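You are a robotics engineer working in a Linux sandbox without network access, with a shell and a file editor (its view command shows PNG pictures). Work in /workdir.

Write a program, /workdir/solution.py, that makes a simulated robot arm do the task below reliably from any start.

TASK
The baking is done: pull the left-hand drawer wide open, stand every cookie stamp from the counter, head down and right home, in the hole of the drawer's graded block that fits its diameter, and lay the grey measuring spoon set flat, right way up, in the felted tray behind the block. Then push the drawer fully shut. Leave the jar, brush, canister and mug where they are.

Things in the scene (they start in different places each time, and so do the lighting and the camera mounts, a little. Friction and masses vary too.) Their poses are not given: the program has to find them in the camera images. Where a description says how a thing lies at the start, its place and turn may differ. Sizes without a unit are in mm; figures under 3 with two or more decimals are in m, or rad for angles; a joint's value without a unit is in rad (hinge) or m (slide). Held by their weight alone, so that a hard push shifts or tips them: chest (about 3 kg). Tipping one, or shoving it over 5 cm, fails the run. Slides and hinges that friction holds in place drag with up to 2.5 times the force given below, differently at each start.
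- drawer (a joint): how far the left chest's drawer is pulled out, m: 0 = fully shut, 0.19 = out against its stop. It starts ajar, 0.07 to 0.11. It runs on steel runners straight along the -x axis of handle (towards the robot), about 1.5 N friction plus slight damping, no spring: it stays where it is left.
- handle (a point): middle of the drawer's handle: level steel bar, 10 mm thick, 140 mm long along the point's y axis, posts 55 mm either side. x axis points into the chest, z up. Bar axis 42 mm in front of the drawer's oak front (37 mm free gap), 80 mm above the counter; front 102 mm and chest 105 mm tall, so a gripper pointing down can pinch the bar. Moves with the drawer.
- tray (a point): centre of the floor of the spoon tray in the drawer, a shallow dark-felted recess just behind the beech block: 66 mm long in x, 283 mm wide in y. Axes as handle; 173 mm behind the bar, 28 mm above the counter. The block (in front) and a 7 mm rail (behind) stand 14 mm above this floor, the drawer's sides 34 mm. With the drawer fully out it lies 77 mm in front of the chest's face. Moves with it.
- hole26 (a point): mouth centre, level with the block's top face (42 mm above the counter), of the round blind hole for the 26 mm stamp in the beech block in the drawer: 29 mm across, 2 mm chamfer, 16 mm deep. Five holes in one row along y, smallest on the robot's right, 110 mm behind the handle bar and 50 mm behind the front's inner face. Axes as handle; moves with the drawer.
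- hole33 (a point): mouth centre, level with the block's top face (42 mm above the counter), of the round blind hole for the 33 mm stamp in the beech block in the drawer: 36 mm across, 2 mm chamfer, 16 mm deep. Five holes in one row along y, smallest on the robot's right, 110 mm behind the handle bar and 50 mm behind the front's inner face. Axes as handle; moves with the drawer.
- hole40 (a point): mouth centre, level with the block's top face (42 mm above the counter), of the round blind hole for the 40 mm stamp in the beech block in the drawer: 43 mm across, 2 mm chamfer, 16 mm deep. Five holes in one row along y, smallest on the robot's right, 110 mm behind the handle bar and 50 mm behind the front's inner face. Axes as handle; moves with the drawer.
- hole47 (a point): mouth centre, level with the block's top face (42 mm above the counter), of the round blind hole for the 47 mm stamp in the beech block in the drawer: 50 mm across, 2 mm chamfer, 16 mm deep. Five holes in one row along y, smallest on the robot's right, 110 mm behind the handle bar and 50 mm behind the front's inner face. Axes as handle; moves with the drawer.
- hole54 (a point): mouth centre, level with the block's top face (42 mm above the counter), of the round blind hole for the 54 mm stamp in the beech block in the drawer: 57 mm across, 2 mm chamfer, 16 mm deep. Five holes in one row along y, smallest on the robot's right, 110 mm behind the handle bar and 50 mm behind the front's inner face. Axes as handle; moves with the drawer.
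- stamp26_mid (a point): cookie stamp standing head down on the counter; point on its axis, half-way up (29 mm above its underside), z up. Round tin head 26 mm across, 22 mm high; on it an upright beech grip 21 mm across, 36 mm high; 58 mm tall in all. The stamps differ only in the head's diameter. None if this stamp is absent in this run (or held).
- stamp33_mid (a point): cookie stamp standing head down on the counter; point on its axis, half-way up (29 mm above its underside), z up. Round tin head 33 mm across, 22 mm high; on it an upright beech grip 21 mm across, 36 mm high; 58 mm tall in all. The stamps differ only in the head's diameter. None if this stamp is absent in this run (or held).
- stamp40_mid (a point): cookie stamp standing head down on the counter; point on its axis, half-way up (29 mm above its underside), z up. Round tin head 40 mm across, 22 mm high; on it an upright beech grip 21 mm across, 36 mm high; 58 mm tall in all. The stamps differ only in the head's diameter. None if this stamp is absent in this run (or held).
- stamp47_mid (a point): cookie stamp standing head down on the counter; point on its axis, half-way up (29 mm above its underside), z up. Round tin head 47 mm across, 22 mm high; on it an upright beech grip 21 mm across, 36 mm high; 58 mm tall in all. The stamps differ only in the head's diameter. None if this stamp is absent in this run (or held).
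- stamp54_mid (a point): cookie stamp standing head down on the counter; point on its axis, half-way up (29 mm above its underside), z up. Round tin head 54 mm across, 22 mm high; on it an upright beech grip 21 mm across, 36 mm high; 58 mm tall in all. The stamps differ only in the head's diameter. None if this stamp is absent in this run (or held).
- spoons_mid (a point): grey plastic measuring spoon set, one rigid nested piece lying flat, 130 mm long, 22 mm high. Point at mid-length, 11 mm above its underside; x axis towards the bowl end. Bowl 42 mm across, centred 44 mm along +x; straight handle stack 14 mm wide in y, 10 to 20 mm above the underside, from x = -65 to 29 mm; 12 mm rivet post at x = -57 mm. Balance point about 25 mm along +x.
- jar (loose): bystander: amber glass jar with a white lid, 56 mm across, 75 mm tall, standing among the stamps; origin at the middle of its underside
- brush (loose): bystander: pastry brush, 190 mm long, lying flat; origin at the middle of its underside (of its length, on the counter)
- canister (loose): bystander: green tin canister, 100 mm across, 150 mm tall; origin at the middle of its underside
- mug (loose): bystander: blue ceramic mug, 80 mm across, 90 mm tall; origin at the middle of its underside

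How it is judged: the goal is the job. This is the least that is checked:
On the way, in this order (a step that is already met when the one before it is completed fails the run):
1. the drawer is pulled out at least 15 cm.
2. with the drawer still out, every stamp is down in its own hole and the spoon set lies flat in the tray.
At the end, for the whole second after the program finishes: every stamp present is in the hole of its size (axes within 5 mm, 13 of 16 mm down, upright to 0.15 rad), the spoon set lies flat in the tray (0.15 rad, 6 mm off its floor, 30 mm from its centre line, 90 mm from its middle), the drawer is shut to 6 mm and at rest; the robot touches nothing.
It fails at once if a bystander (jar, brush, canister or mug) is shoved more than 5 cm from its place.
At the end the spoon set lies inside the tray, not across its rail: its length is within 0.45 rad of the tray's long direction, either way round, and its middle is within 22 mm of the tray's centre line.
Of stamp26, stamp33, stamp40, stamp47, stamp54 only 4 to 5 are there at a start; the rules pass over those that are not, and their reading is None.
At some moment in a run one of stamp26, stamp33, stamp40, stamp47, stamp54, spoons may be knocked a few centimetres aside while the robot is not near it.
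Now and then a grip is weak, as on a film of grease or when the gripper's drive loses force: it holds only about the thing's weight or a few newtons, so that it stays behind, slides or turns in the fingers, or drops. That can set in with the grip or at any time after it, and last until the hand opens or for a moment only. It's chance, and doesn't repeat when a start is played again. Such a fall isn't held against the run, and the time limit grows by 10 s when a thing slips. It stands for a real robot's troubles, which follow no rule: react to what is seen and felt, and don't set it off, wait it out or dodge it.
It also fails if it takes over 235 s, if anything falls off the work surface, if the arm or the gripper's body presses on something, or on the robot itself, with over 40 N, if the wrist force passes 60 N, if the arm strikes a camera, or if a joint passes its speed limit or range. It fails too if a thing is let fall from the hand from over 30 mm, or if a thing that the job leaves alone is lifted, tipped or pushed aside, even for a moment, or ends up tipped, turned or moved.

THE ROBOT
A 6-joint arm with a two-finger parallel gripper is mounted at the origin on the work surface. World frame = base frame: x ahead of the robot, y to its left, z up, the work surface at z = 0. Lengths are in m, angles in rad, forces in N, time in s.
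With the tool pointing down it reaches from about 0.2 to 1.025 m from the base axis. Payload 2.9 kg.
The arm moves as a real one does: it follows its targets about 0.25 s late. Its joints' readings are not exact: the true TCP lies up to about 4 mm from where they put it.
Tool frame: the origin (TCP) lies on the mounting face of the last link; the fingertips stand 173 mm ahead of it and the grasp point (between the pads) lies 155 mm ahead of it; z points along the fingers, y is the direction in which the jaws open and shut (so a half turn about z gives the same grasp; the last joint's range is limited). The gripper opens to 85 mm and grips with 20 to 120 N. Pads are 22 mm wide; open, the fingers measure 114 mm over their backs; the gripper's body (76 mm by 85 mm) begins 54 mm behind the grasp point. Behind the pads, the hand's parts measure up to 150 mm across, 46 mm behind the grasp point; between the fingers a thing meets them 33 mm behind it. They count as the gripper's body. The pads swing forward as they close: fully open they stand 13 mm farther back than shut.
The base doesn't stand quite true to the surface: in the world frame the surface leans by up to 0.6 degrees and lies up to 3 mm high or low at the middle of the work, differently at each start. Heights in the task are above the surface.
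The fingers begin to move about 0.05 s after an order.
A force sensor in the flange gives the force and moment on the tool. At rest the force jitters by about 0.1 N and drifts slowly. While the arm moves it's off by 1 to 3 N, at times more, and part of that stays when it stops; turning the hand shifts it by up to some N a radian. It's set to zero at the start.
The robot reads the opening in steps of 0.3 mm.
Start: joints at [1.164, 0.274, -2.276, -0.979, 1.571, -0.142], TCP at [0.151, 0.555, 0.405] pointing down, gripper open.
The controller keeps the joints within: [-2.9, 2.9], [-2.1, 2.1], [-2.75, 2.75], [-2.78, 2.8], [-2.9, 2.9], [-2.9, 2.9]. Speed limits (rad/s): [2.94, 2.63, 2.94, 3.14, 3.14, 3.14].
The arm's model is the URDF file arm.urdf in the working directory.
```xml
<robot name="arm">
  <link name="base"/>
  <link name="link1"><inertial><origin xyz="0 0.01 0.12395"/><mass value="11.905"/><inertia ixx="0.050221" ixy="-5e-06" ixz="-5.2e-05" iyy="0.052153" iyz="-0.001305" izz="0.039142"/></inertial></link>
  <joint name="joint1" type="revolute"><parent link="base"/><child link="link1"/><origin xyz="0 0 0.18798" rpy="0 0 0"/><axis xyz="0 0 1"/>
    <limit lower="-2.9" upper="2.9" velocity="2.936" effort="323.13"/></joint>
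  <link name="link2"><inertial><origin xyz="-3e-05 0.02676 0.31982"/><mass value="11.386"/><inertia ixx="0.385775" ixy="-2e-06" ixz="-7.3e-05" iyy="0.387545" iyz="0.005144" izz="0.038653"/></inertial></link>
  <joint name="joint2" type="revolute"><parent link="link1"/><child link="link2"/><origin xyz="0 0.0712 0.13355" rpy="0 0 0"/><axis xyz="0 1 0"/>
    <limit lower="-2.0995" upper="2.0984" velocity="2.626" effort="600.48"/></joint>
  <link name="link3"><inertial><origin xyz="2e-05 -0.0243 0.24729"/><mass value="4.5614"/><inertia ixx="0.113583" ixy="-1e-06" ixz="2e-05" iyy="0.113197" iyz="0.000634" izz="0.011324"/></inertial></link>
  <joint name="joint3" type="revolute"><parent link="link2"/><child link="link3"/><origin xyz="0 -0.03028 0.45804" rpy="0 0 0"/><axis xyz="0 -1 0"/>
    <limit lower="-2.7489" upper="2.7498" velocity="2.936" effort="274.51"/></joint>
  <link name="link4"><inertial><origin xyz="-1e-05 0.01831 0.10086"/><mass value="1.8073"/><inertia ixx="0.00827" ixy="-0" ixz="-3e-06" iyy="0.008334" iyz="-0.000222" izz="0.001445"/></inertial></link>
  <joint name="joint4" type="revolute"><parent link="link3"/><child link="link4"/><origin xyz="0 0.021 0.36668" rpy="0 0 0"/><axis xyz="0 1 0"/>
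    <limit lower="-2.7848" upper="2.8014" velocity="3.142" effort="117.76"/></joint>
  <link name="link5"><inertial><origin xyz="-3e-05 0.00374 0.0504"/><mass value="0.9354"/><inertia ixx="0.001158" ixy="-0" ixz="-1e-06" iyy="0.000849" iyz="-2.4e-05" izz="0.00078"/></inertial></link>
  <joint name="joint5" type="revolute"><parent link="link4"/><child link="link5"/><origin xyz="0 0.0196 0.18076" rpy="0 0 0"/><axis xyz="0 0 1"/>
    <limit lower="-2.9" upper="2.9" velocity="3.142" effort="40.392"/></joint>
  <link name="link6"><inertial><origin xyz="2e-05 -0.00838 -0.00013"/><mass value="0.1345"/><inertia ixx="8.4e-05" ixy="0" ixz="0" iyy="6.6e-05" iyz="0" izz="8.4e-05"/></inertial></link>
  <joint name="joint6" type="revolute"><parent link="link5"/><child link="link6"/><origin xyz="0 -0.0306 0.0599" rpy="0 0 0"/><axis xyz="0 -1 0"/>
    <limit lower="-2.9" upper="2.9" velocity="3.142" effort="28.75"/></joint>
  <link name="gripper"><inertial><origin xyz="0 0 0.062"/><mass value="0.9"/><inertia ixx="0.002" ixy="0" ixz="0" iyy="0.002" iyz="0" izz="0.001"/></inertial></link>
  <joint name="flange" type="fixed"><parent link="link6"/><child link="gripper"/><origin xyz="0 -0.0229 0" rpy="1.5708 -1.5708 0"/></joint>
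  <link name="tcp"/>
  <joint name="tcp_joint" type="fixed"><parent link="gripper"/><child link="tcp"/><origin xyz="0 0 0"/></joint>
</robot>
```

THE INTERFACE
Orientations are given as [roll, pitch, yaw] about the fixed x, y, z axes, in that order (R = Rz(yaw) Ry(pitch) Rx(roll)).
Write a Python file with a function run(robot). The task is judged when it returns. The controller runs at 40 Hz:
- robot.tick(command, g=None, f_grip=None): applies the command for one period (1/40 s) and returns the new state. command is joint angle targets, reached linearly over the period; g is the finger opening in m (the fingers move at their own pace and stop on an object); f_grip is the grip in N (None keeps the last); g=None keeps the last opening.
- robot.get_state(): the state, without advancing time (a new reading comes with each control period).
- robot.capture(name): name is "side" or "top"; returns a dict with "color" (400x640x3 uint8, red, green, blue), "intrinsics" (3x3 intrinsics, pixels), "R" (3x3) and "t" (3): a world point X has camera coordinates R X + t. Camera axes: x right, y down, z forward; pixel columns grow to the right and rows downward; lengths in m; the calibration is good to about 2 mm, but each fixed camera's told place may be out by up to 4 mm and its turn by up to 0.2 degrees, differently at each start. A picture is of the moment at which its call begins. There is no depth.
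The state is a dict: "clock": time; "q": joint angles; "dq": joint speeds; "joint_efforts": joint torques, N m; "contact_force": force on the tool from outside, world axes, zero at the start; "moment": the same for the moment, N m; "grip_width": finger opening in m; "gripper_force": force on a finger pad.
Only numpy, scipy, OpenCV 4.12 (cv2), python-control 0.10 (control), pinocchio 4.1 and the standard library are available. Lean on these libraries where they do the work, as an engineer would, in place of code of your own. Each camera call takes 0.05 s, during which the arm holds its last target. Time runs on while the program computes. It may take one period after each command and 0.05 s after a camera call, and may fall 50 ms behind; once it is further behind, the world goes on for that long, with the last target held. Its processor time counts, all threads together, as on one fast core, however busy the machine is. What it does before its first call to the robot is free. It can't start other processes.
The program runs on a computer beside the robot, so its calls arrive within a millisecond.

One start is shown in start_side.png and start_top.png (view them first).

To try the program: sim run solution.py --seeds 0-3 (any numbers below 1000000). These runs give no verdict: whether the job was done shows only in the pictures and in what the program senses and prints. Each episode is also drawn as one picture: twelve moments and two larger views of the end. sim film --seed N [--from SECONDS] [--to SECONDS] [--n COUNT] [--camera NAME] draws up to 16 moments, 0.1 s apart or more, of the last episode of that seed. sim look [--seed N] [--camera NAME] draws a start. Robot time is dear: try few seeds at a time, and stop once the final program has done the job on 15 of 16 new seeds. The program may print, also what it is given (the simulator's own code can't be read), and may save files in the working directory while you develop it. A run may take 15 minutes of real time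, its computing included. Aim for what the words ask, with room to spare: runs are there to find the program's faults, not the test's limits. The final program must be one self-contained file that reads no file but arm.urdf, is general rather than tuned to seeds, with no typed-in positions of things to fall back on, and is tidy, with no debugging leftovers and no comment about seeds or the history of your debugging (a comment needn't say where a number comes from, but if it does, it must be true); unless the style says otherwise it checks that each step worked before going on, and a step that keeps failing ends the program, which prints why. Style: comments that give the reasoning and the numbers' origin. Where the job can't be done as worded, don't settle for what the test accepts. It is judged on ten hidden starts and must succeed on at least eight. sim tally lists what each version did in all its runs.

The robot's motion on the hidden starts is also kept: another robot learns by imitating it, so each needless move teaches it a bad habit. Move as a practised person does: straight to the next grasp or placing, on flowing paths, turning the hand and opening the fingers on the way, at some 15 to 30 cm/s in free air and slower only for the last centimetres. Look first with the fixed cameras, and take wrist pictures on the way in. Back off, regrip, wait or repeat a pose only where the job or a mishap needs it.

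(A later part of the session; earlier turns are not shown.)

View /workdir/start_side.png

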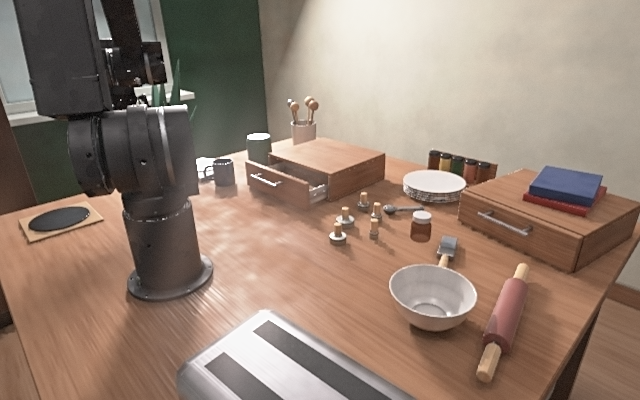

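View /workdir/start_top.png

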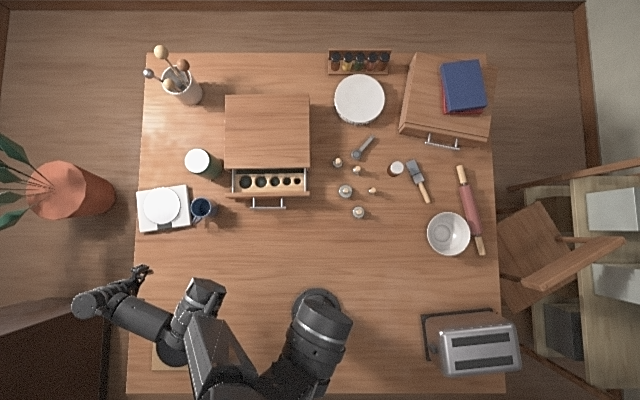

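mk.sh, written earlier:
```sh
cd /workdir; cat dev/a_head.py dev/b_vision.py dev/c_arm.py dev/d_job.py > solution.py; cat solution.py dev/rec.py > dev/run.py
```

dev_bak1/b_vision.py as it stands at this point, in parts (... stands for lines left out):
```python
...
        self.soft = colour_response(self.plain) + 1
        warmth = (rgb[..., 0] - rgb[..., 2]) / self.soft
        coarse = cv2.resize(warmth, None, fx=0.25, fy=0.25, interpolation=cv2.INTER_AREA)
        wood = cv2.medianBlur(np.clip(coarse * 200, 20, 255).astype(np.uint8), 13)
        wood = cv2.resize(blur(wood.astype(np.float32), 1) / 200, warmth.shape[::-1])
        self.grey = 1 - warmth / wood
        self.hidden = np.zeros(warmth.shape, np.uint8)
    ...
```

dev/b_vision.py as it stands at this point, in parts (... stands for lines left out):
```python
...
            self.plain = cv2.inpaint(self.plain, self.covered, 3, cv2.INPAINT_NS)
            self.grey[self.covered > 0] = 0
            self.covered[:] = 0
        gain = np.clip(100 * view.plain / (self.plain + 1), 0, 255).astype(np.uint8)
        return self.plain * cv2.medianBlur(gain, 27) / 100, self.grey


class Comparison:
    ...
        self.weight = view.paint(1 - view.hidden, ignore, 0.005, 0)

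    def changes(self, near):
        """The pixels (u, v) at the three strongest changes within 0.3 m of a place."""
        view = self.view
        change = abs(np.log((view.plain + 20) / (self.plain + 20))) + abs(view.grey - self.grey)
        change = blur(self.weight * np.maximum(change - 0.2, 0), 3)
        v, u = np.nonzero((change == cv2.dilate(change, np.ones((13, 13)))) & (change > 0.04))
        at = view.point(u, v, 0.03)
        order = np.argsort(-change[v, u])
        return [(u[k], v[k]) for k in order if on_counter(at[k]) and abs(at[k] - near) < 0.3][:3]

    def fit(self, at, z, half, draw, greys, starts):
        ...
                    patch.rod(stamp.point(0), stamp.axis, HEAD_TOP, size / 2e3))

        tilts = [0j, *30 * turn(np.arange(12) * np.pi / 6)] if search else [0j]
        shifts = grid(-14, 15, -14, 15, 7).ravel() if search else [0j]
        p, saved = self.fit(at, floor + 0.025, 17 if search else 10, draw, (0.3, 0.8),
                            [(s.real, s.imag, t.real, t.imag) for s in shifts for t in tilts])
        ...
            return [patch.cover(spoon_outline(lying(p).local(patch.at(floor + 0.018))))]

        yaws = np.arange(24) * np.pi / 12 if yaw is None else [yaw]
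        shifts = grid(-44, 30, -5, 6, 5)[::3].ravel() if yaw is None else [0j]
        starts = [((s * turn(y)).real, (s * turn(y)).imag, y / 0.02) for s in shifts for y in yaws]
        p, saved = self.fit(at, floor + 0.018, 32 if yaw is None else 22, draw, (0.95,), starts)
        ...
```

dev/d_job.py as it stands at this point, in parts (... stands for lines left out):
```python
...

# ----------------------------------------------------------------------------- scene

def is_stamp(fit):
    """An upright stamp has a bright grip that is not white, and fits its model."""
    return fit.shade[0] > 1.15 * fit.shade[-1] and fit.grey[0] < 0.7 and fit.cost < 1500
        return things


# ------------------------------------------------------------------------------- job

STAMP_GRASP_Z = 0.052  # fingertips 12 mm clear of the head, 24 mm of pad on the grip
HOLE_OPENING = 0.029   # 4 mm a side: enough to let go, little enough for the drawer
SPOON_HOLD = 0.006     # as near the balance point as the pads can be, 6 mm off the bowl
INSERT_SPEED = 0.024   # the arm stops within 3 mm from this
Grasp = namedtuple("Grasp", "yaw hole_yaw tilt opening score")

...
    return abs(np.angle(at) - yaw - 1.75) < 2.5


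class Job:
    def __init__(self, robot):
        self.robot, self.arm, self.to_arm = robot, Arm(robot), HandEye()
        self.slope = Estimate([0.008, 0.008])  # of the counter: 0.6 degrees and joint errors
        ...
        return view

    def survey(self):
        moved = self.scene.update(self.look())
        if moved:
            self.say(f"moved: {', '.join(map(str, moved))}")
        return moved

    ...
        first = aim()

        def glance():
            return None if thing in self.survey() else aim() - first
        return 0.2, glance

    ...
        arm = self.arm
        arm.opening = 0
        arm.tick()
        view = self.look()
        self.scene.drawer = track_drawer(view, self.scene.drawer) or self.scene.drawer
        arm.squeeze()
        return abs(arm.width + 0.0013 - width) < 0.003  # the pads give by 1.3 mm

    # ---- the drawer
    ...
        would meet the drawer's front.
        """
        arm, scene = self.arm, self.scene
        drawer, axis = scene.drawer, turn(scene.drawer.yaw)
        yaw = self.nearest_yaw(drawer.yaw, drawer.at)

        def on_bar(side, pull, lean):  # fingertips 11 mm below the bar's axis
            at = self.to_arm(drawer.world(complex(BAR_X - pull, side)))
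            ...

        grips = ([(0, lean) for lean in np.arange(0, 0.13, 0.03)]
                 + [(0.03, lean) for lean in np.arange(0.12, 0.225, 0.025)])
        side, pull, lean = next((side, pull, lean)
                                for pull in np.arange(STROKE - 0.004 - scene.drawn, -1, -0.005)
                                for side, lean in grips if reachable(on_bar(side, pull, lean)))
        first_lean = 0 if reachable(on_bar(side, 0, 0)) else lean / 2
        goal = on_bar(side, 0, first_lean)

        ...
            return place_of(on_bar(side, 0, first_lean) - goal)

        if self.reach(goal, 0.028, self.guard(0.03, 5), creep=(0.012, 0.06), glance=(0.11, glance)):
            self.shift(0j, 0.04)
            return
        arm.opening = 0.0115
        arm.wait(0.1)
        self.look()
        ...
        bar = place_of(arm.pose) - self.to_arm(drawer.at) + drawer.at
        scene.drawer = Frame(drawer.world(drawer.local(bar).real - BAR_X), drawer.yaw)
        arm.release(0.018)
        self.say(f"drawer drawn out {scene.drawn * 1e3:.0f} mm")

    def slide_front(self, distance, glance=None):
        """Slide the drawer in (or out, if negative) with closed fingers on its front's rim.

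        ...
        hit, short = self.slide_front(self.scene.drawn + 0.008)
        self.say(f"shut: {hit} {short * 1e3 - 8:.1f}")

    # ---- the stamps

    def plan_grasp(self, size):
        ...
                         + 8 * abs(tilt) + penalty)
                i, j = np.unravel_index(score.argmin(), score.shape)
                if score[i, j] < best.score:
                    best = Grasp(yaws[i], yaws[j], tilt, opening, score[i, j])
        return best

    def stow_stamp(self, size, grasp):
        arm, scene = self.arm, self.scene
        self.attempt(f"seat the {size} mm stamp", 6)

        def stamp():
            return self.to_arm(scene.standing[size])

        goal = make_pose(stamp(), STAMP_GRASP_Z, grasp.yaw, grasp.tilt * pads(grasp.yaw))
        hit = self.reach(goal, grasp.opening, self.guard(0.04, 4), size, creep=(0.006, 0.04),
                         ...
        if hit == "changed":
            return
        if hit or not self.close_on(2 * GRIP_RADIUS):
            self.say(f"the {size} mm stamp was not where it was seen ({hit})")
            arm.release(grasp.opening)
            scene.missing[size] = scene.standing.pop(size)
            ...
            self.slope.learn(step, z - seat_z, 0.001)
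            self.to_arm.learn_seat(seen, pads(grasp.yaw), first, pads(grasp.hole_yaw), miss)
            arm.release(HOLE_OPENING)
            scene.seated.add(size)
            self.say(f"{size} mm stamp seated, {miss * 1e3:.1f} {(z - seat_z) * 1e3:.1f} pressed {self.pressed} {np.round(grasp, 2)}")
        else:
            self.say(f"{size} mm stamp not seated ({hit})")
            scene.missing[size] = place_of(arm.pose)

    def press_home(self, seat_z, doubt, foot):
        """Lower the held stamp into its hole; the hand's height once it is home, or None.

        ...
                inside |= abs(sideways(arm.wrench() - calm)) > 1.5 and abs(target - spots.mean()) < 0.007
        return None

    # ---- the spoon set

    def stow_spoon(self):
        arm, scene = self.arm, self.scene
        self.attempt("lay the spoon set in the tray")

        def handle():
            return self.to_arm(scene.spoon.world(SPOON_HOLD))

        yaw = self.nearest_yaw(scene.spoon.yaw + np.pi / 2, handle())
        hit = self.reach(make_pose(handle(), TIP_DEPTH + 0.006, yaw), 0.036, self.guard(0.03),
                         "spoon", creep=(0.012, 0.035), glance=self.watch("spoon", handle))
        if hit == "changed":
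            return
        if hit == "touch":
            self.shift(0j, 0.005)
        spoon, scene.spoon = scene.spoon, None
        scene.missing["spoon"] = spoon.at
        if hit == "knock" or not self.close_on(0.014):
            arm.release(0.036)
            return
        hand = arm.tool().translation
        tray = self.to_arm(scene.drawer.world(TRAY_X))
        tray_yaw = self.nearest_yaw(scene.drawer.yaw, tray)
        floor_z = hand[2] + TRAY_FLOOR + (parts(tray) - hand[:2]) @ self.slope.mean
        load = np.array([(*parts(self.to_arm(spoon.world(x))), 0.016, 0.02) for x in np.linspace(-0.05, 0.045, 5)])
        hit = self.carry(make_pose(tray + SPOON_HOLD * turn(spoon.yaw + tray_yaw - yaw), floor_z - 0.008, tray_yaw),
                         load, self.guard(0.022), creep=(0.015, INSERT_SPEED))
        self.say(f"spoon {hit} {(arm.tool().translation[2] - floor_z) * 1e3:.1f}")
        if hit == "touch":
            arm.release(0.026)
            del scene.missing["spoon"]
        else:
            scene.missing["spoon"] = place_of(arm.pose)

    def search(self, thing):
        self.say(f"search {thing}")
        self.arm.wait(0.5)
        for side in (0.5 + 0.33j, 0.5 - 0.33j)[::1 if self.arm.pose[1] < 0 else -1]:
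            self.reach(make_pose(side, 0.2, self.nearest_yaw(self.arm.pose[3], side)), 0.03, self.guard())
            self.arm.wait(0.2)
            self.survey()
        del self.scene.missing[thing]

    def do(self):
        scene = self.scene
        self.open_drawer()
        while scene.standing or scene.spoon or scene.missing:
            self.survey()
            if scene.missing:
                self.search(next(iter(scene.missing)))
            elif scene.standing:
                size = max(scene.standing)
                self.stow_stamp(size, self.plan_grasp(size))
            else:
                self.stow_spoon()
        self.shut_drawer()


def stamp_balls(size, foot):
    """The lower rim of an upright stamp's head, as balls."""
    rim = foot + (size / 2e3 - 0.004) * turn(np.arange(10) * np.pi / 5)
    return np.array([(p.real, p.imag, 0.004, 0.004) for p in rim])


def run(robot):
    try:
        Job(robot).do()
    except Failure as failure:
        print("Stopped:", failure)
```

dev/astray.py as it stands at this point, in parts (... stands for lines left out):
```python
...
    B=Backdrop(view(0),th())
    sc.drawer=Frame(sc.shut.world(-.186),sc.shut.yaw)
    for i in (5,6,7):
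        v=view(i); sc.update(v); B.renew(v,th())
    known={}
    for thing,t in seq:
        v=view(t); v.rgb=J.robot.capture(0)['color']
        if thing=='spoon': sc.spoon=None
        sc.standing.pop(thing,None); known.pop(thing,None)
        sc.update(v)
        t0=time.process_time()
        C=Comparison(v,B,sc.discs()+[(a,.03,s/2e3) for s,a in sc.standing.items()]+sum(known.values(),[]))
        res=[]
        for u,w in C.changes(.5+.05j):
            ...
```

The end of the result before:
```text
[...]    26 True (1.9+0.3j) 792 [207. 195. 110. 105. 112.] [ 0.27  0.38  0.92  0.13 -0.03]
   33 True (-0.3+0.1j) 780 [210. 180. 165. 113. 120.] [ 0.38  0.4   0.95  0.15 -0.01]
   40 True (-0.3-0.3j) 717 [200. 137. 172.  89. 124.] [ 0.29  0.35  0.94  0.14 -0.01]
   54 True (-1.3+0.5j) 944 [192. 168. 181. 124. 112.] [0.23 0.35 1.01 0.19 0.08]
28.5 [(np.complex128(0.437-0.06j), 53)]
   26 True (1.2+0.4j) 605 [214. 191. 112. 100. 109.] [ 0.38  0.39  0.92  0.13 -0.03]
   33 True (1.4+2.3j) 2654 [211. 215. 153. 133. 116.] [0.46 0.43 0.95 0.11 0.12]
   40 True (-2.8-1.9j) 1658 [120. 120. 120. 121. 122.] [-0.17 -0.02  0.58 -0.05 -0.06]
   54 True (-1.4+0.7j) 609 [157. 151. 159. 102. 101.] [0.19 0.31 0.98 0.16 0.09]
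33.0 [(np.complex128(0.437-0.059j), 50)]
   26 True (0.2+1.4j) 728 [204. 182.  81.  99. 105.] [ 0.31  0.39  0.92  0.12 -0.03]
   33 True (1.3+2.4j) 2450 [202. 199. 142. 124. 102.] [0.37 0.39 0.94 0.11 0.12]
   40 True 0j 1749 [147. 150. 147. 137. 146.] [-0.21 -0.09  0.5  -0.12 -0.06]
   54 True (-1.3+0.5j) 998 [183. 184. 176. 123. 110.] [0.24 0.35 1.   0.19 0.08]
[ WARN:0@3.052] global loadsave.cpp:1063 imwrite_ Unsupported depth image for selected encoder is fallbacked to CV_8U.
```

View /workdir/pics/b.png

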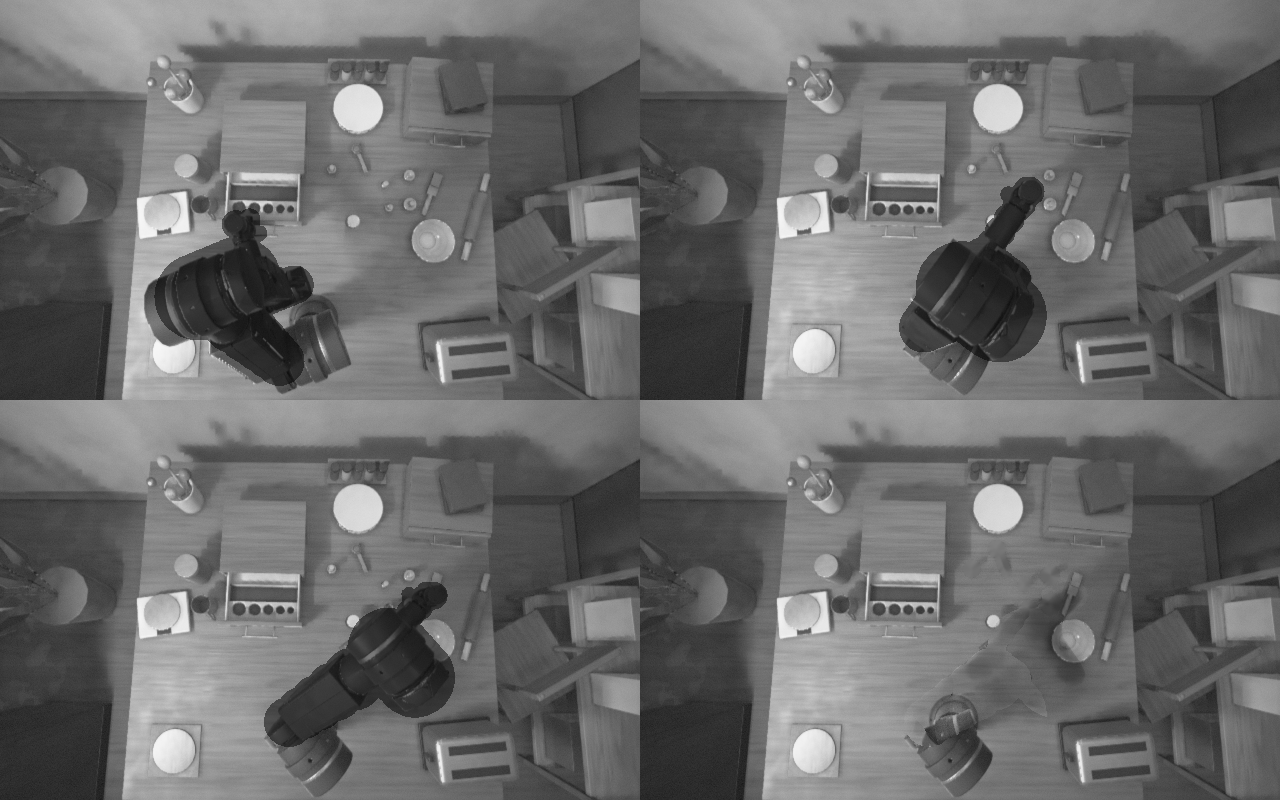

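```bash
cd /workdir && python3 - <<'EOF'
p='dev/b_vision.py'; s=open(p).read()
s=s.replace("""        wood = cv2.medianBlur(np.clip(coarse * 200, 20, 255).astype(np.uint8), 13)
""","""        usual = np.median(coarse[25:75, 50:110])  # the middle of the picture is mostly counter
        coarse[coarse < 0.5 * usual] = usual
        wood = cv2.medianBlur(np.clip(coarse * 200, 20, 255).astype(np.uint8), 13)
""")
s=s.replace("""        gain = np.clip(100 * view.plain / (self.plain + 1), 0, 255).astype(np.uint8)
""","""        gain = np.clip(100 * view.plain / (self.plain + 1), 0, 255).astype(np.uint8)
        gain[view.hidden > 0] = 100
""")
s=s.replace('''"""The pixels (u, v) at the three strongest changes within 0.3 m of a place."""''','''"""The pixels (u, v) at the strongest changes within 0.3 m of a place."""''')
s=s.replace("""        order = np.argsort(-change[v, u])
        return [(u[k], v[k]) for k in order if on_counter(at[k]) and abs(at[k] - near) < 0.3][:3]""","""        strength = change[v, u] * (on_counter(at) & (abs(at - near) < 0.3))
        return [(u[k], v[k]) for k in np.argsort(-strength)[:3] if strength[k] > strength.max() / 2]""")
s=s.replace("grid(-14, 15, -14, 15, 7)","grid(-10, 11, -10, 11, 10)").replace("grid(-44, 30, -5, 6, 5)[::3].ravel()","np.arange(-44, 30, 18) + 0j")
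open(p,'w').write(s)

p='dev/d_job.py'; s=open(p).read()
a=s.index("def is_stamp"); b=s.index("# ------------------------------------------------------------------------------- job")
s=s[:a]+'''def is_stamp(fit, tolerance=1500):
    """An upright stamp has a bright grip that is not white, and fits its model."""
    return fit.shade[0] > 1.15 * fit.shade[-1] and fit.grey[0] < 0.7 and fit.cost < tolerance


SPOON = "spoon set"
CROWDED = 3000  # an unknown neighbour in its window doubles the cost of a stamp's fit


class Scene:
    """Where things are, in the camera's frame.  A thing is a stamp's size, or SPOON."""

    def __init__(self, view):
        self.drawer = find_drawer(view)
        self.shut = Frame(self.drawer.world(find_opening(view, self.drawer)), self.drawer.yaw)
        self.jar, self.spoon = find_jar(view), find_spoon(view)
        if self.spoon is None:
            raise Failure("the spoon set is not to be seen")
        self.standing = {}  # size: place, of the stamps upright on the counter
        self.missing = {}   # thing: where it was last known to be
        self.stowed = {}    # thing: its frame within the drawer
        self.count_stamps(view)
        self.sizes = set(self.standing)
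        self.backdrop, self.untouched = Backdrop(view, self.discs(but="jar")), True

    @property
    def drawn(self):
        return -self.shut.local(self.drawer.at).real

    def hole(self, size):
        return self.drawer.world(1j * HOLE_Y[size])

    def floor(self, at):
        """The height on which a thing that falls at a place comes to rest."""
        p = self.drawer.local(at)
        if abs(p.imag) > 0.15 or p.real < FRONT_OUTER_X:
            return 0
        if p.real > FRONT_INNER_X + self.drawn:
            return CHEST_TOP
        return BLOCK_TOP if p.real < TRAY_X - 0.033 else TRAY_FLOOR

    def discs(self, but=None):
        """The discs (centre, height, radius) that loose things cover in a picture."""
        stamps = [(s, at, 0) for s, at in self.standing.items()]
        stamps += [(s, self.hole(s), HOLE_FLOOR) for s in self.stowed if s != SPOON]
        discs = [("jar", self.jar, JAR_TOP, 0.028)]
        discs += [(s, at, base + HEAD_TOP, s / 2e3) for s, at, base in stamps]
        if self.spoon:
            discs += [(SPOON, self.spoon.world(x), 0.018, 0.007) for x in np.arange(-0.06, 0.03, 0.01)]
            discs += [(SPOON, self.spoon.world(0.044), 0.018, 0.021)]
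        return [disc for thing, *disc in discs if thing != but]

    def count_stamps(self, view):
        """Find the stamps, and give them the distinct sizes that fit them best."""
        blobs = [b for b in find_blobs(view, self.discs())
                 if self.drawer.local(b[0]).imag < -FRONT_HALF]
        fits = [fit_stamp(view, at, max(26, across - 6), self.discs()
                          + [(o, HEAD_TOP, d / 2e3) for o, d in blobs if o != at], measure=True)
                for at, across in blobs]
        fits = sorted(filter(is_stamp, fits), key=lambda f: f.cost)[:len(SIZES)]
        if len(fits) < 4:
            raise Failure(f"only {len(fits)} stamps are to be seen")
        fits.sort(key=lambda f: f.diameter)
        self.measured = np.array([f.diameter for f in fits])
        sizes = min(combinations(SIZES, len(fits)), key=lambda s: np.sum((self.measured - s) ** 2))
        self.standing = {s: f.at for s, f in zip(sizes, fits)}
        self.standing = {s: self.refit(view, s, at).at for s, at in self.standing.items()}

    def refit(self, view, size, guess, **how):
        return fit_stamp(view, guess, size, self.discs(but=size), **how)

    def follow_drawer(self, view):
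        """Track the open drawer, and search for it anew if it is in sight but not there."""
        frame = track_drawer(view, self.drawer)
        if frame is None and not self.stowed and view.sees(self.drawer.world(0.04), 0.11):
            frame = find_drawer(view)
        self.drawer = frame or self.drawer
        if self.untouched:
            self.backdrop.renew(view, self.discs(but="jar"))

    def update(self, view):
        """Follow up whatever is in sight; returns the things that have moved."""
        moved = set()
        if self.spoon and view.sees(self.spoon.at, 0.07):
            was, self.spoon = self.spoon, fit_spoon(view, self.spoon) or find_spoon(view)
            if self.spoon is None:
                self.missing[SPOON] = was.at
            if not self.spoon or abs(self.spoon.world(0.06) - was.world(0.06)) > 0.004:
                moved.add(SPOON)
        fits = {s: self.refit(view, s, at) for s, at in self.standing.items() if view.sees(at, 0.032)}
        for size in sorted(fits, key=lambda s: is_stamp(fits[s], CROWDED)):  # the gone ones first
            fit, at = fits[size], self.standing[size]
            if not is_stamp(fit, CROWDED):
                fit = min((self.refit(view, size, b) for b, _ in find_blobs(view, self.discs(but=size))
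                           if abs(b - at) < 0.1 and self.floor(b) == 0),
                          key=lambda f: (not is_stamp(f, CROWDED), f.cost), default=fit)
            elif not is_stamp(fit):
                fit = self.refit(view, size, at)
            if not is_stamp(fit, CROWDED):
                self.missing[size] = self.standing.pop(size)
                moved.add(size)
            elif abs(fit.at - at) > 0.004:
                self.standing[size] = fit.at
                moved.add(size)
            else:  # the light changes as the arm moves, so views are averaged
                self.standing[size] = at + 0.25 * (fit.at - at)
        shuffled = sorted(moved & set(self.standing))
        if len(shuffled) > 1:  # one may have taken another's place
            fits = [self.refit(view, s, self.standing[s], measure=True) for s in shuffled]
            self.standing.update(zip(shuffled, (f.at for f in sorted(fits, key=lambda f: f.diameter))))
        self.follow_drawer(view)
        return moved

    def search(self, view, thing):
        """How a missing thing lies (an Astray or a Frame), or None if it is not in sight."""
        comparison, found = Comparison(view, self.backdrop, self.discs()), []
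        for u, v in comparison.changes(self.missing[thing]):
            floor = self.floor(view.point(u, v, BLOCK_TOP))
            at = view.point(u, v, floor + 0.025)
            found.append(comparison.spoon(at, floor) if thing == SPOON
                         else comparison.stamp(thing, at, floor))
        best, saved = max(found, key=lambda f: f[1], default=(None, 0))
        return best if saved > 500 and view.sees(best.at, 0.03) else None

    def is_home(self, thing, lying):
        """Whether a thing that lies so is in its hole, or along the tray."""
        if thing == SPOON:
            ends = self.drawer.local(lying.world(np.array([-0.06, 0.06]))) - TRAY_X
            return abs(ends.real).max() < 0.022 and abs(ends.imag).max() < 0.135
        grip_end = complex(*lying.point(STAMP_TOP)[:2])
        return max(abs(lying.at - self.hole(thing)), abs(grip_end - self.hole(thing))) < 0.006

    def check_stowed(self, view):
        """Look at everything in the drawer once more; what is amiss counts as missing."""
        comparison = Comparison(view, self.backdrop, [])
        for thing, local in list(self.stowed.items()):
            at = self.drawer.world(local.at)
            if not view.sees(at, 0.012, 0.06):
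                print("   unseen", thing)
                continue
            lying, saved = (comparison.spoon(at, TRAY_FLOOR, self.drawer.yaw + local.yaw)
                            if thing == SPOON else comparison.stamp(thing, at, HOLE_FLOOR, False))
            print("   check", thing, np.round((lying.at - at) * 1e3, 1), round(saved), self.is_home(thing, lying), round(getattr(lying, "tilt", 0), 2))
            if saved < 200 or not self.is_home(thing, lying):
                del self.stowed[thing]
                self.missing[thing] = at

    def obstacles(self, but=None):
        """Upright prisms for everything that the hand could meet."""
        drawer = self.drawer
        things = [box(self.shut, FRONT_INNER_X, 0.3, -0.17, 0.17, CHEST_TOP),
                  box(drawer, FRONT_OUTER_X, FRONT_INNER_X, -FRONT_HALF, FRONT_HALF, FRONT_TOP),
                  box(drawer, BAR_X - 0.005, BAR_X + 0.005, -0.07, 0.07, BAR_Z + 0.005),
                  box(drawer, FRONT_INNER_X, 0.2, -0.155, -0.1415, SIDE_TOP),
                  box(drawer, FRONT_INNER_X, 0.2, 0.1415, 0.155, SIDE_TOP),
                  box(drawer, FRONT_INNER_X, TRAY_X - 0.033, -0.15, 0.15, BLOCK_TOP),
                  pillar(self.jar, 0.028, JAR_TOP)]
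        stamps = [(s, at, 0) for s, at in self.standing.items() if s != but]
        stamps += [(s, self.hole(s), HOLE_FLOOR) for s in self.stowed if s != SPOON]
        for size, at, base in stamps:
            things += [pillar(at, size / 2e3, base + HEAD_TOP),
                       pillar(at, GRIP_RADIUS, base + STAMP_TOP)]
        if self.spoon and but != SPOON:
            things.append(box(self.spoon, -0.065, 0.065, -0.021, 0.021, 0.022))
        return things + [pillar(at, 0.04, self.floor(at) + STAMP_TOP) for at in self.missing.values()]


'''+s[b:]

s=s.replace('''class Job:
''','''def within_reach(at, z, yaw, towards):
    """The most upright pose at a place that the arm can take, leaning `towards`."""
    for lean in np.arange(0, 0.6, 0.02):
        pose = make_pose(at, z, yaw, lean * towards / abs(towards))
        if reachable(pose):
            return pose
    raise Failure(f"the place ({at.real:.2f}, {at.imag:.2f}) is too near the base to reach")


def name(thing):
    return thing if thing == SPOON else f"{thing} mm stamp"


class Job:
''')
s=s.replace('''        moved = self.scene.update(self.look())
        if moved:
            self.say(f"moved: {', '.join(map(str, moved))}")''','''        moved = self.scene.update(self.look())
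        if moved:
            self.say("moved: " + ", ".join(map(name, moved)))''')
s=s.replace('''            return None if thing in self.survey() else aim() - first''','''            return None if thing in self.survey() or self.scene.drawn < WIDE_OPEN else aim() - first''')
s=s.replace('''        view = self.look()
        self.scene.drawer = track_drawer(view, self.scene.drawer) or self.scene.drawer
        arm.squeeze()
''','''        self.scene.follow_drawer(self.look())
        self.scene.untouched = False
        arm.squeeze()
''')
s=s.replace('''INSERT_SPEED = 0.024 ''','''WIDE_OPEN = 0.172      # the hand over the tray then clears the chest's face
INSERT_SPEED = 0.024 ''')
s=s.replace('''        side, pull, lean = next((side, pull, lean)
                                for pull in np.arange(STROKE - 0.004 - scene.drawn, -1, -0.005)
                                for side, lean in grips if reachable(on_bar(side, pull, lean)))
''','''        side, pull, lean = next(((side, pull, lean)
                                 for pull in np.arange(STROKE - 0.004 - scene.drawn, 0.01, -0.005)
                                 for side, lean in grips if reachable(on_bar(side, pull, lean))),
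                                (0, 0, 0))
        if not pull:  # the bar is out of reach, but the front's rim is 60 mm farther off
            self.slide_front(scene.drawn + 0.004 - STROKE)
            return
''')
s=s.replace('''        drawer, axis = scene.drawer, turn(scene.drawer.yaw)
        yaw = self.nearest_yaw(drawer.yaw, drawer.at)
''','''        self.attempt("open the drawer", 4)
        drawer, axis = scene.drawer, turn(scene.drawer.yaw)
        yaw = self.nearest_yaw(drawer.yaw, drawer.at)
''')
s=s.replace('''            self.shift(0j, 0.04)
            return
        arm.opening = 0.0115''','''            self.say("the fingers met something at the handle")
            self.shift(0j, 0.04)
            return
        arm.opening = 0.0115''')
s=s.replace('''        self.say(f"drawer drawn out {scene.drawn * 1e3:.0f} mm")''','''        self.say(f"handle drawn out to {scene.drawn * 1e3:.0f} mm")''')
a=s.index("    def slide_front"); b=s.index("    # ---- the stamps")
s=s[:a]+'''    def slide_front(self, distance, ready=lambda: True):
        """Slide the drawer in (or out, if negative) with closed fingers on its front's rim.

        `ready` may call it off once the fingers are in place.  Returns what stopped them.
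        """
        arm, scene = self.arm, self.scene
        drawer, way = scene.drawer, np.sign(distance)
        axis, face = turn(drawer.yaw), FRONT_OUTER_X if way > 0 else FRONT_INNER_X
        at = self.to_arm(drawer.world(face - way * 0.018))  # 7 mm clear of the 22 mm pads
        yaw = self.nearest_yaw(drawer.yaw + np.pi / 2, at)
        start, end = (within_reach(at + d * axis, FRONT_TOP + 0.002, yaw, axis)
                      for d in (0, distance + way * 0.007))
        if self.reach(start, 0, self.guard(0.02, 5), creep=(0.01, 0.08)) or not ready():
            return "off"
        hit = arm.follow(line(start, end), 0.17, (0.018, 0.02), self.guard(0.016, 4),
                         acceleration=0.25)
        slid = ((complex(*arm.tool().translation[:2]) - at) / axis).real - way * 0.007
        scene.drawer = Frame(drawer.world(slid), drawer.yaw)
        arm.follow([arm.pose + make_pose(-way * back * axis, up, 0)
                    for back, up in ((0, 0), (0.004, 0.002), (0.007, 0.012), (0.008, 0.045))])
        return hit

    def shut_drawer(self):
        """Push until the front is felt to meet the chest where the pictures put that."""
        scene = self.scene
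        self.attempt("shut the drawer", 4)

        def all_stowed():
            if scene.drawn > WIDE_OPEN:
                scene.check_stowed(self.look())
            return not scene.missing

        hit = self.slide_front(scene.drawn + 0.008, all_stowed)
        self.say(f"shut: {hit} {scene.drawn * 1e3:.1f}")
        if hit in ("touch", "knock") and scene.drawn < 0.008:
            return True
        if hit is None:  # still no resistance: the chest stands farther off than was seen
            scene.shut = Frame(scene.drawer.world(0.008), scene.drawer.yaw)
        elif hit != "off":
            self.say("the drawer jams")
            self.open_drawer()
        return False

'''+s[b:]
s=s.replace('''                    best = Grasp(yaws[i], yaws[j], tilt, opening, score[i, j])
        return best

    def stow_stamp(self, size, grasp):
        arm, scene = self.arm, self.scene
        self.attempt(f"seat the {size} mm stamp", 6)
''','''                    best = Grasp(yaws[i], yaws[j], tilt, opening, score[i, j])
        if best.score == np.inf:
            raise Failure(f"the {name(size)} is out of reach")
        return best

    def stow_stamp(self, size):
        arm, scene = self.arm, self.scene
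        self.attempt(f"seat the {name(size)}", 6)
        grasp = self.plan_grasp(size)
''')
s=s.replace('''            self.say(f"the {size} mm stamp was not where it was seen ({hit})")''','''            self.say(f"the {name(size)} is not where it was seen ({hit})")''')
s=s.replace('''            scene.seated.add(size)
''','''            scene.stowed[size] = Frame(1j * HOLE_Y[size], 0)
''')
s=s.replace('''        else:
            self.say(f"{size} mm stamp not seated ({hit})")
            scene.missing[size] = place_of(arm.pose)
''','''        elif arm.width < 0.012:
            self.say(f"the {name(size)} slipped from the fingers")
            scene.missing[size] = place_of(arm.pose)
        else:
            self.say(f"the {name(size)} does not go in")
            if hit == "there" and size + 7 in set(SIZES) - scene.sizes:  # so it is a size larger
                scene.sizes ^= {size, size + 7}
                size += 7
            self.set_down(size, 0)
''')
a=s.index("    # ---- the spoon set"); b=s.index("def stamp_balls")
s=s[:a]+'''    # ---- the spoon set

    def stow_spoon(self, doubt=0.0):
        """`doubt` is how much higher it may lie than on the floor under it, after a fall."""
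        arm, scene = self.arm, self.scene
        self.attempt("lay the spoon set in the tray", 6)
        floor, opening = scene.floor(scene.spoon.at), 0.036
        yaw = self.nearest_yaw(scene.spoon.yaw + np.pi / 2, scene.spoon.at)

        def grasp(hold):  # fingertips 6 mm off the floor, 4 mm below the handles
            at, along = self.to_arm(scene.spoon.world(hold)), turn(scene.spoon.yaw)
            return within_reach(at, floor + TIP_DEPTH + 0.006, yaw, along * (at / along).real)

        room = clearance([grasp(x) for x in SPOON_HOLDS], hand_balls(opening), self.obstacles(SPOON))
        hold = SPOON_HOLDS[np.argmax(np.minimum(room, 0.006))]
        hit = self.reach(grasp(hold), opening, self.guard(0.03 + doubt), SPOON,
                         creep=(0.012 + doubt, 0.035),
                         glance=None if doubt else self.watch(SPOON, lambda: place_of(grasp(hold))))
        if hit == "changed":
            return
        if hit == "touch":
            self.shift(0j, 0.005)
        spoon, scene.spoon = scene.spoon, None
        if hit == "knock" or not self.close_on(0.014):
            self.say("the spoon set is not where it was seen")
            arm.release(opening)
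            scene.missing[SPOON] = spoon.at
            return

        hand, tray = arm.tool().translation, self.to_arm(scene.drawer.world(TRAY_X))
        tray_yaw = self.nearest_yaw(scene.drawer.yaw, tray)
        heading = spoon.yaw + tray_yaw - yaw
        floor_z = (min(hand[2] - floor, TIP_DEPTH + 0.012) + TRAY_FLOOR
                   + (parts(tray) - hand[:2]) @ self.slope.mean)
        goal = make_pose(tray + hold * turn(heading), floor_z - 0.010, tray_yaw)
        load = np.array([(*parts(self.to_arm(spoon.world(x))), floor + 0.016, 0.02)
                         for x in np.linspace(-0.05, 0.045, 5)])
        hit = self.carry(goal, load, self.guard(0.024 + doubt), creep=(0.017 + doubt, INSERT_SPEED))
        self.say(f"spoon {hit} {(arm.tool().translation[2] - floor_z) * 1e3:.1f}")
        if hit == "knock":  # it has turned in the fingers, so one end came down early
            self.shift(0j, 0.003)
        if hit != "lost":
            arm.release(0.026)
        if hit in ("touch", None):
            scene.stowed[SPOON] = Frame(TRAY_X, heading - scene.drawer.yaw)
            self.say("spoon set laid in the tray")
        else:
            self.say("the spoon set slipped")
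            scene.missing[SPOON] = place_of(arm.pose)

    # ---- mishaps

    def find(self, thing):
        """Swing the arm aside until the camera shows how a missing thing lies."""
        arm, scene = self.arm, self.scene
        self.attempt(f"recover the {name(thing)}", 6)
        lost = scene.missing[thing]
        side = 1 if scene.drawer.local(lost).imag < -FRONT_HALF else -1
        for swing in (0, 0.55 * side, -0.55 * side):
            if swing:
                at = 0.52 * turn(min(np.angle(lost) + swing, 0.8))
                self.reach(make_pose(at, 0.19, self.nearest_yaw(arm.pose[3], at)), 0.042, self.guard())
                arm.wait(0.15)
            elif abs(place_of(arm.pose) - lost) < 0.2:
                continue
            view = self.look(2)
            scene.follow_drawer(view)
            lying = scene.search(view, thing)
            if lying:
                del scene.missing[thing]
                return lying, view
        raise Failure(f"the {name(thing)} is nowhere to be seen")

    def recover(self, thing):
        scene = self.scene
        lying, view = self.find(thing)
        self.say(f"found {lying}")
        if scene.is_home(thing, lying):
            scene.stowed[thing] = Frame(scene.drawer.local(lying.at),
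                                        lying.yaw - scene.drawer.yaw if thing == SPOON else 0)
        elif thing == SPOON:
            scene.spoon = lying
            if any(scene.floor(lying.world(x)) for x in (-0.075, 0, 0.075)):
                self.stow_spoon(doubt=0.035)
        elif lying.floor == 0 and lying.tilt < 0.35:
            scene.standing[thing] = scene.refit(view, thing, lying.at).at
        else:
            self.stand_up(lying)

    def stand_up(self, stamp):
        """Fetch a stamp that has toppled or landed in the drawer, and stand it on the counter.

        A toppled one is gripped across its axis, so that leaning the hand rights it.  If
        there is no room for that it is gripped end to end and only moved into the open.
        """
        arm, size = self.arm, stamp.size
        x, y, z = stamp.point(0.044)
        at, z = self.to_arm(complex(x, y)), max(z + 0.004, stamp.floor + TIP_DEPTH + 0.003)
        if stamp.tilt < 0.35:
            yaws = [self.nearest_yaw(yaw, at) for yaw in np.arange(0, np.pi, np.pi / 12)]
        else:  # within the last joint's range; the jaws square up what is left
            middle = np.angle(at) - 1.75
            yaws = [middle + np.clip(wrap(stamp.heading + np.pi / 2 - middle), -2.7, 2.7)]
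        options = [(within_reach(at, z, yaw, at), opening, stamp.tilt * (stamp.tilt >= 0.35))
                   for opening in (0.044, 0.034) for yaw in yaws]
        if stamp.tilt > 1:
            at = self.to_arm(stamp.at)
            options.append((within_reach(at, z, self.nearest_yaw(stamp.heading, at), at), 0.08, 0))
        goal, opening, tilt = max(options, key=lambda option: min(
            0.004, clearance(option[0] + [0, 0, 0.008, 0, 0, 0], hand_balls(option[1]), self.obstacles())[0]))
        hit = self.reach(goal, opening, self.guard(0.05), creep=(0.03, 0.035))
        if hit == "touch":
            self.shift(0j, 0.004)
        if hit != "knock":
            arm.squeeze()
        if hit == "knock" or arm.width < 0.012:
            arm.release(opening)
            self.scene.missing[size] = stamp.at
        else:
            self.set_down(size, tilt)

    def set_down(self, size, tilt):
        """Put the held stamp on a free spot of the counter, undoing its tilt in the hand.

        The hand leans away from the base, by up to 1.3 rad, at which its body is still
        20 mm off the counter; from what tilt remains the stamp falls back onto its head.
        """
        arm, scene = self.arm, self.scene
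        spots = scene.drawer.at.imag * 1j + grid(0.44, 0.6, -0.5, -0.2, 0.02).ravel()
        headings = np.angle(spots) - np.arcsin(0.0815 / abs(spots))
        poses = np.array([make_pose(at, 0.04, heading - np.pi / 2, min(tilt, 1.3) * turn(heading))
                          for at, heading in zip(spots, headings)])
        if not tilt:
            poses[:, 3] = [self.nearest_yaw(arm.pose[3], at) for at in spots]
        balls = np.vstack([hand_balls(0.06), (0, 0, 0, 0.05)])
        room = np.minimum(clearance(poses, balls, self.obstacles()), 0.03)
        goal = poses[np.argmax(room - 0.03 * abs(spots - place_of(arm.pose)) - ~reachable(poses))]
        goal[2] = 0.03 if tilt else TIP_DEPTH
        load = np.array([(*arm.tool().translation - [0, 0, 0.015], 0.04)])
        self.carry(goal, load, self.guard(0.05), creep=(0.036 if tilt else 0.048, 0.03))
        arm.release(max(0.06, arm.width + 0.015))
        arm.wait(0.2)
        scene.missing[size] = place_of(arm.pose)

    def do(self):
        scene = self.scene
        self.open_drawer()
        self.survey()
        while True:
            if scene.missing:
                self.recover(max(scene.missing, key=lambda thing: 0 if thing == SPOON else thing))
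            elif scene.drawn < WIDE_OPEN and (scene.standing or scene.spoon):
                self.open_drawer()
            elif scene.standing:
                self.stow_stamp(max(scene.standing))  # largest first: its hole is the farthest
            elif scene.spoon:
                self.stow_spoon()
            elif self.shut_drawer():
                self.say("the drawer is shut")
                return
            if not scene.missing and (scene.standing or scene.spoon):
                self.survey()


'''+s[b:]
s=s.replace("SPOON_HOLD = 0.006     # as near the balance point as the pads can be, 6 mm off the bowl\n","SPOON_HOLDS = (0.006, -0.015, -0.035)  # the first is as near its balance point as the bowl allows\n")
open(p,'w').write(s)
EOF
sed -i 's/th=lambda: .*/th=lambda: sc.discs("jar")/; s/sc.discs()+\[(a,.03,s\/2e3) for s,a in sc.standing.items()\]+/sc.discs()+/' dev/astray.py
sed -i 's/        sc.update(v)$/        [sc.standing.__setitem__(k_,a) for k_,a in ()]; print("   upd",sc.update(v),sc.missing)/' dev/astray.py
sh dev/mk.sh; OMP_NUM_THREADS=1 python3 dev/astray.py; cat dev/st.py
```

View /workdir/pics/b.png

```text
  0.0 s  stamps [26, 33, 40, 47, 54], measured [26.1 34.  39.5 47.3 54.6]
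   upd set() {}
984838 54 0.35s [(np.complex128(0.441-0.211j), 4855)]
   upd {26} {}
984838 47 0.66s [(np.complex128(0.5+0.185j), 2025), (np.complex128(0.308-0.123j), 927)]
   upd set() {}
984838 40 0.67s [(np.complex128(0.423-0.059j), 2209), (np.complex128(0.304-0.124j), 662)]
   upd set() {}
984838 33 0.76s [(np.complex128(0.502+0.036j), 2194), (np.complex128(0.304-0.126j), 584)]
   upd set() {}
984838 26 0.70s [(np.complex128(0.424+0.108j), 1405), (np.complex128(0.303-0.126j), 587)]
   upd {'spoon set'} {}
984838 26 0.68s [(np.complex128(0.424+0.108j), 1319), (np.complex128(0.299-0.126j), 125)]
   upd set() {}
984838 spoon 0.65s [(np.complex128(0.567+0.014j), 3705), (np.complex128(0.333-0.142j), 1719)]
  0.0 s  stamps [26, 33, 40, 47, 54], measured [22.7 35.3 41.8 48.7 56.8]
   upd {26} {26: np.complex128(0.4626393341112015-0.13167288993881j)}
485261 54 0.30s [(np.complex128(0.51-0.138j), 4494)]
   upd {40} {26: np.complex128(0.4626393341112015-0.13167288993881j)}
485261 47 0.25s [(np.complex128(0.485+0.251j), 1828)]
   upd set() {26: np.complex128(0.4626393341112015-0.13167288993881j)}
485261 spoon 0.66s [(np.complex128(0.576+0.093j), 3220), (np.complex128(0.501+0.181j), 1924), (np.complex128(0.32+0j), 187)]
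import sys,pickle,glob,time; sys.path.insert(0,'.')
from solution import *
for i in range(24):
    o=[c for n,c in pickle.load(open(f'data/g_{i}.pkl','rb')) if n=='top']
    class R:
        k=0
        def get_state(s): return dict(q=np.array([1.164,0.274,-2.276,-0.979,1.571,-0.142]),clock=i)
        def capture(s,n): s.k+=1; return o[s.k-1]
    J=Job(R()); 
    if len(sys.argv)>1: print('       ',np.round(J.spoon.at,3),'%.2f %.3f'%(J.spoon.yaw,J.drawer_out()))
```

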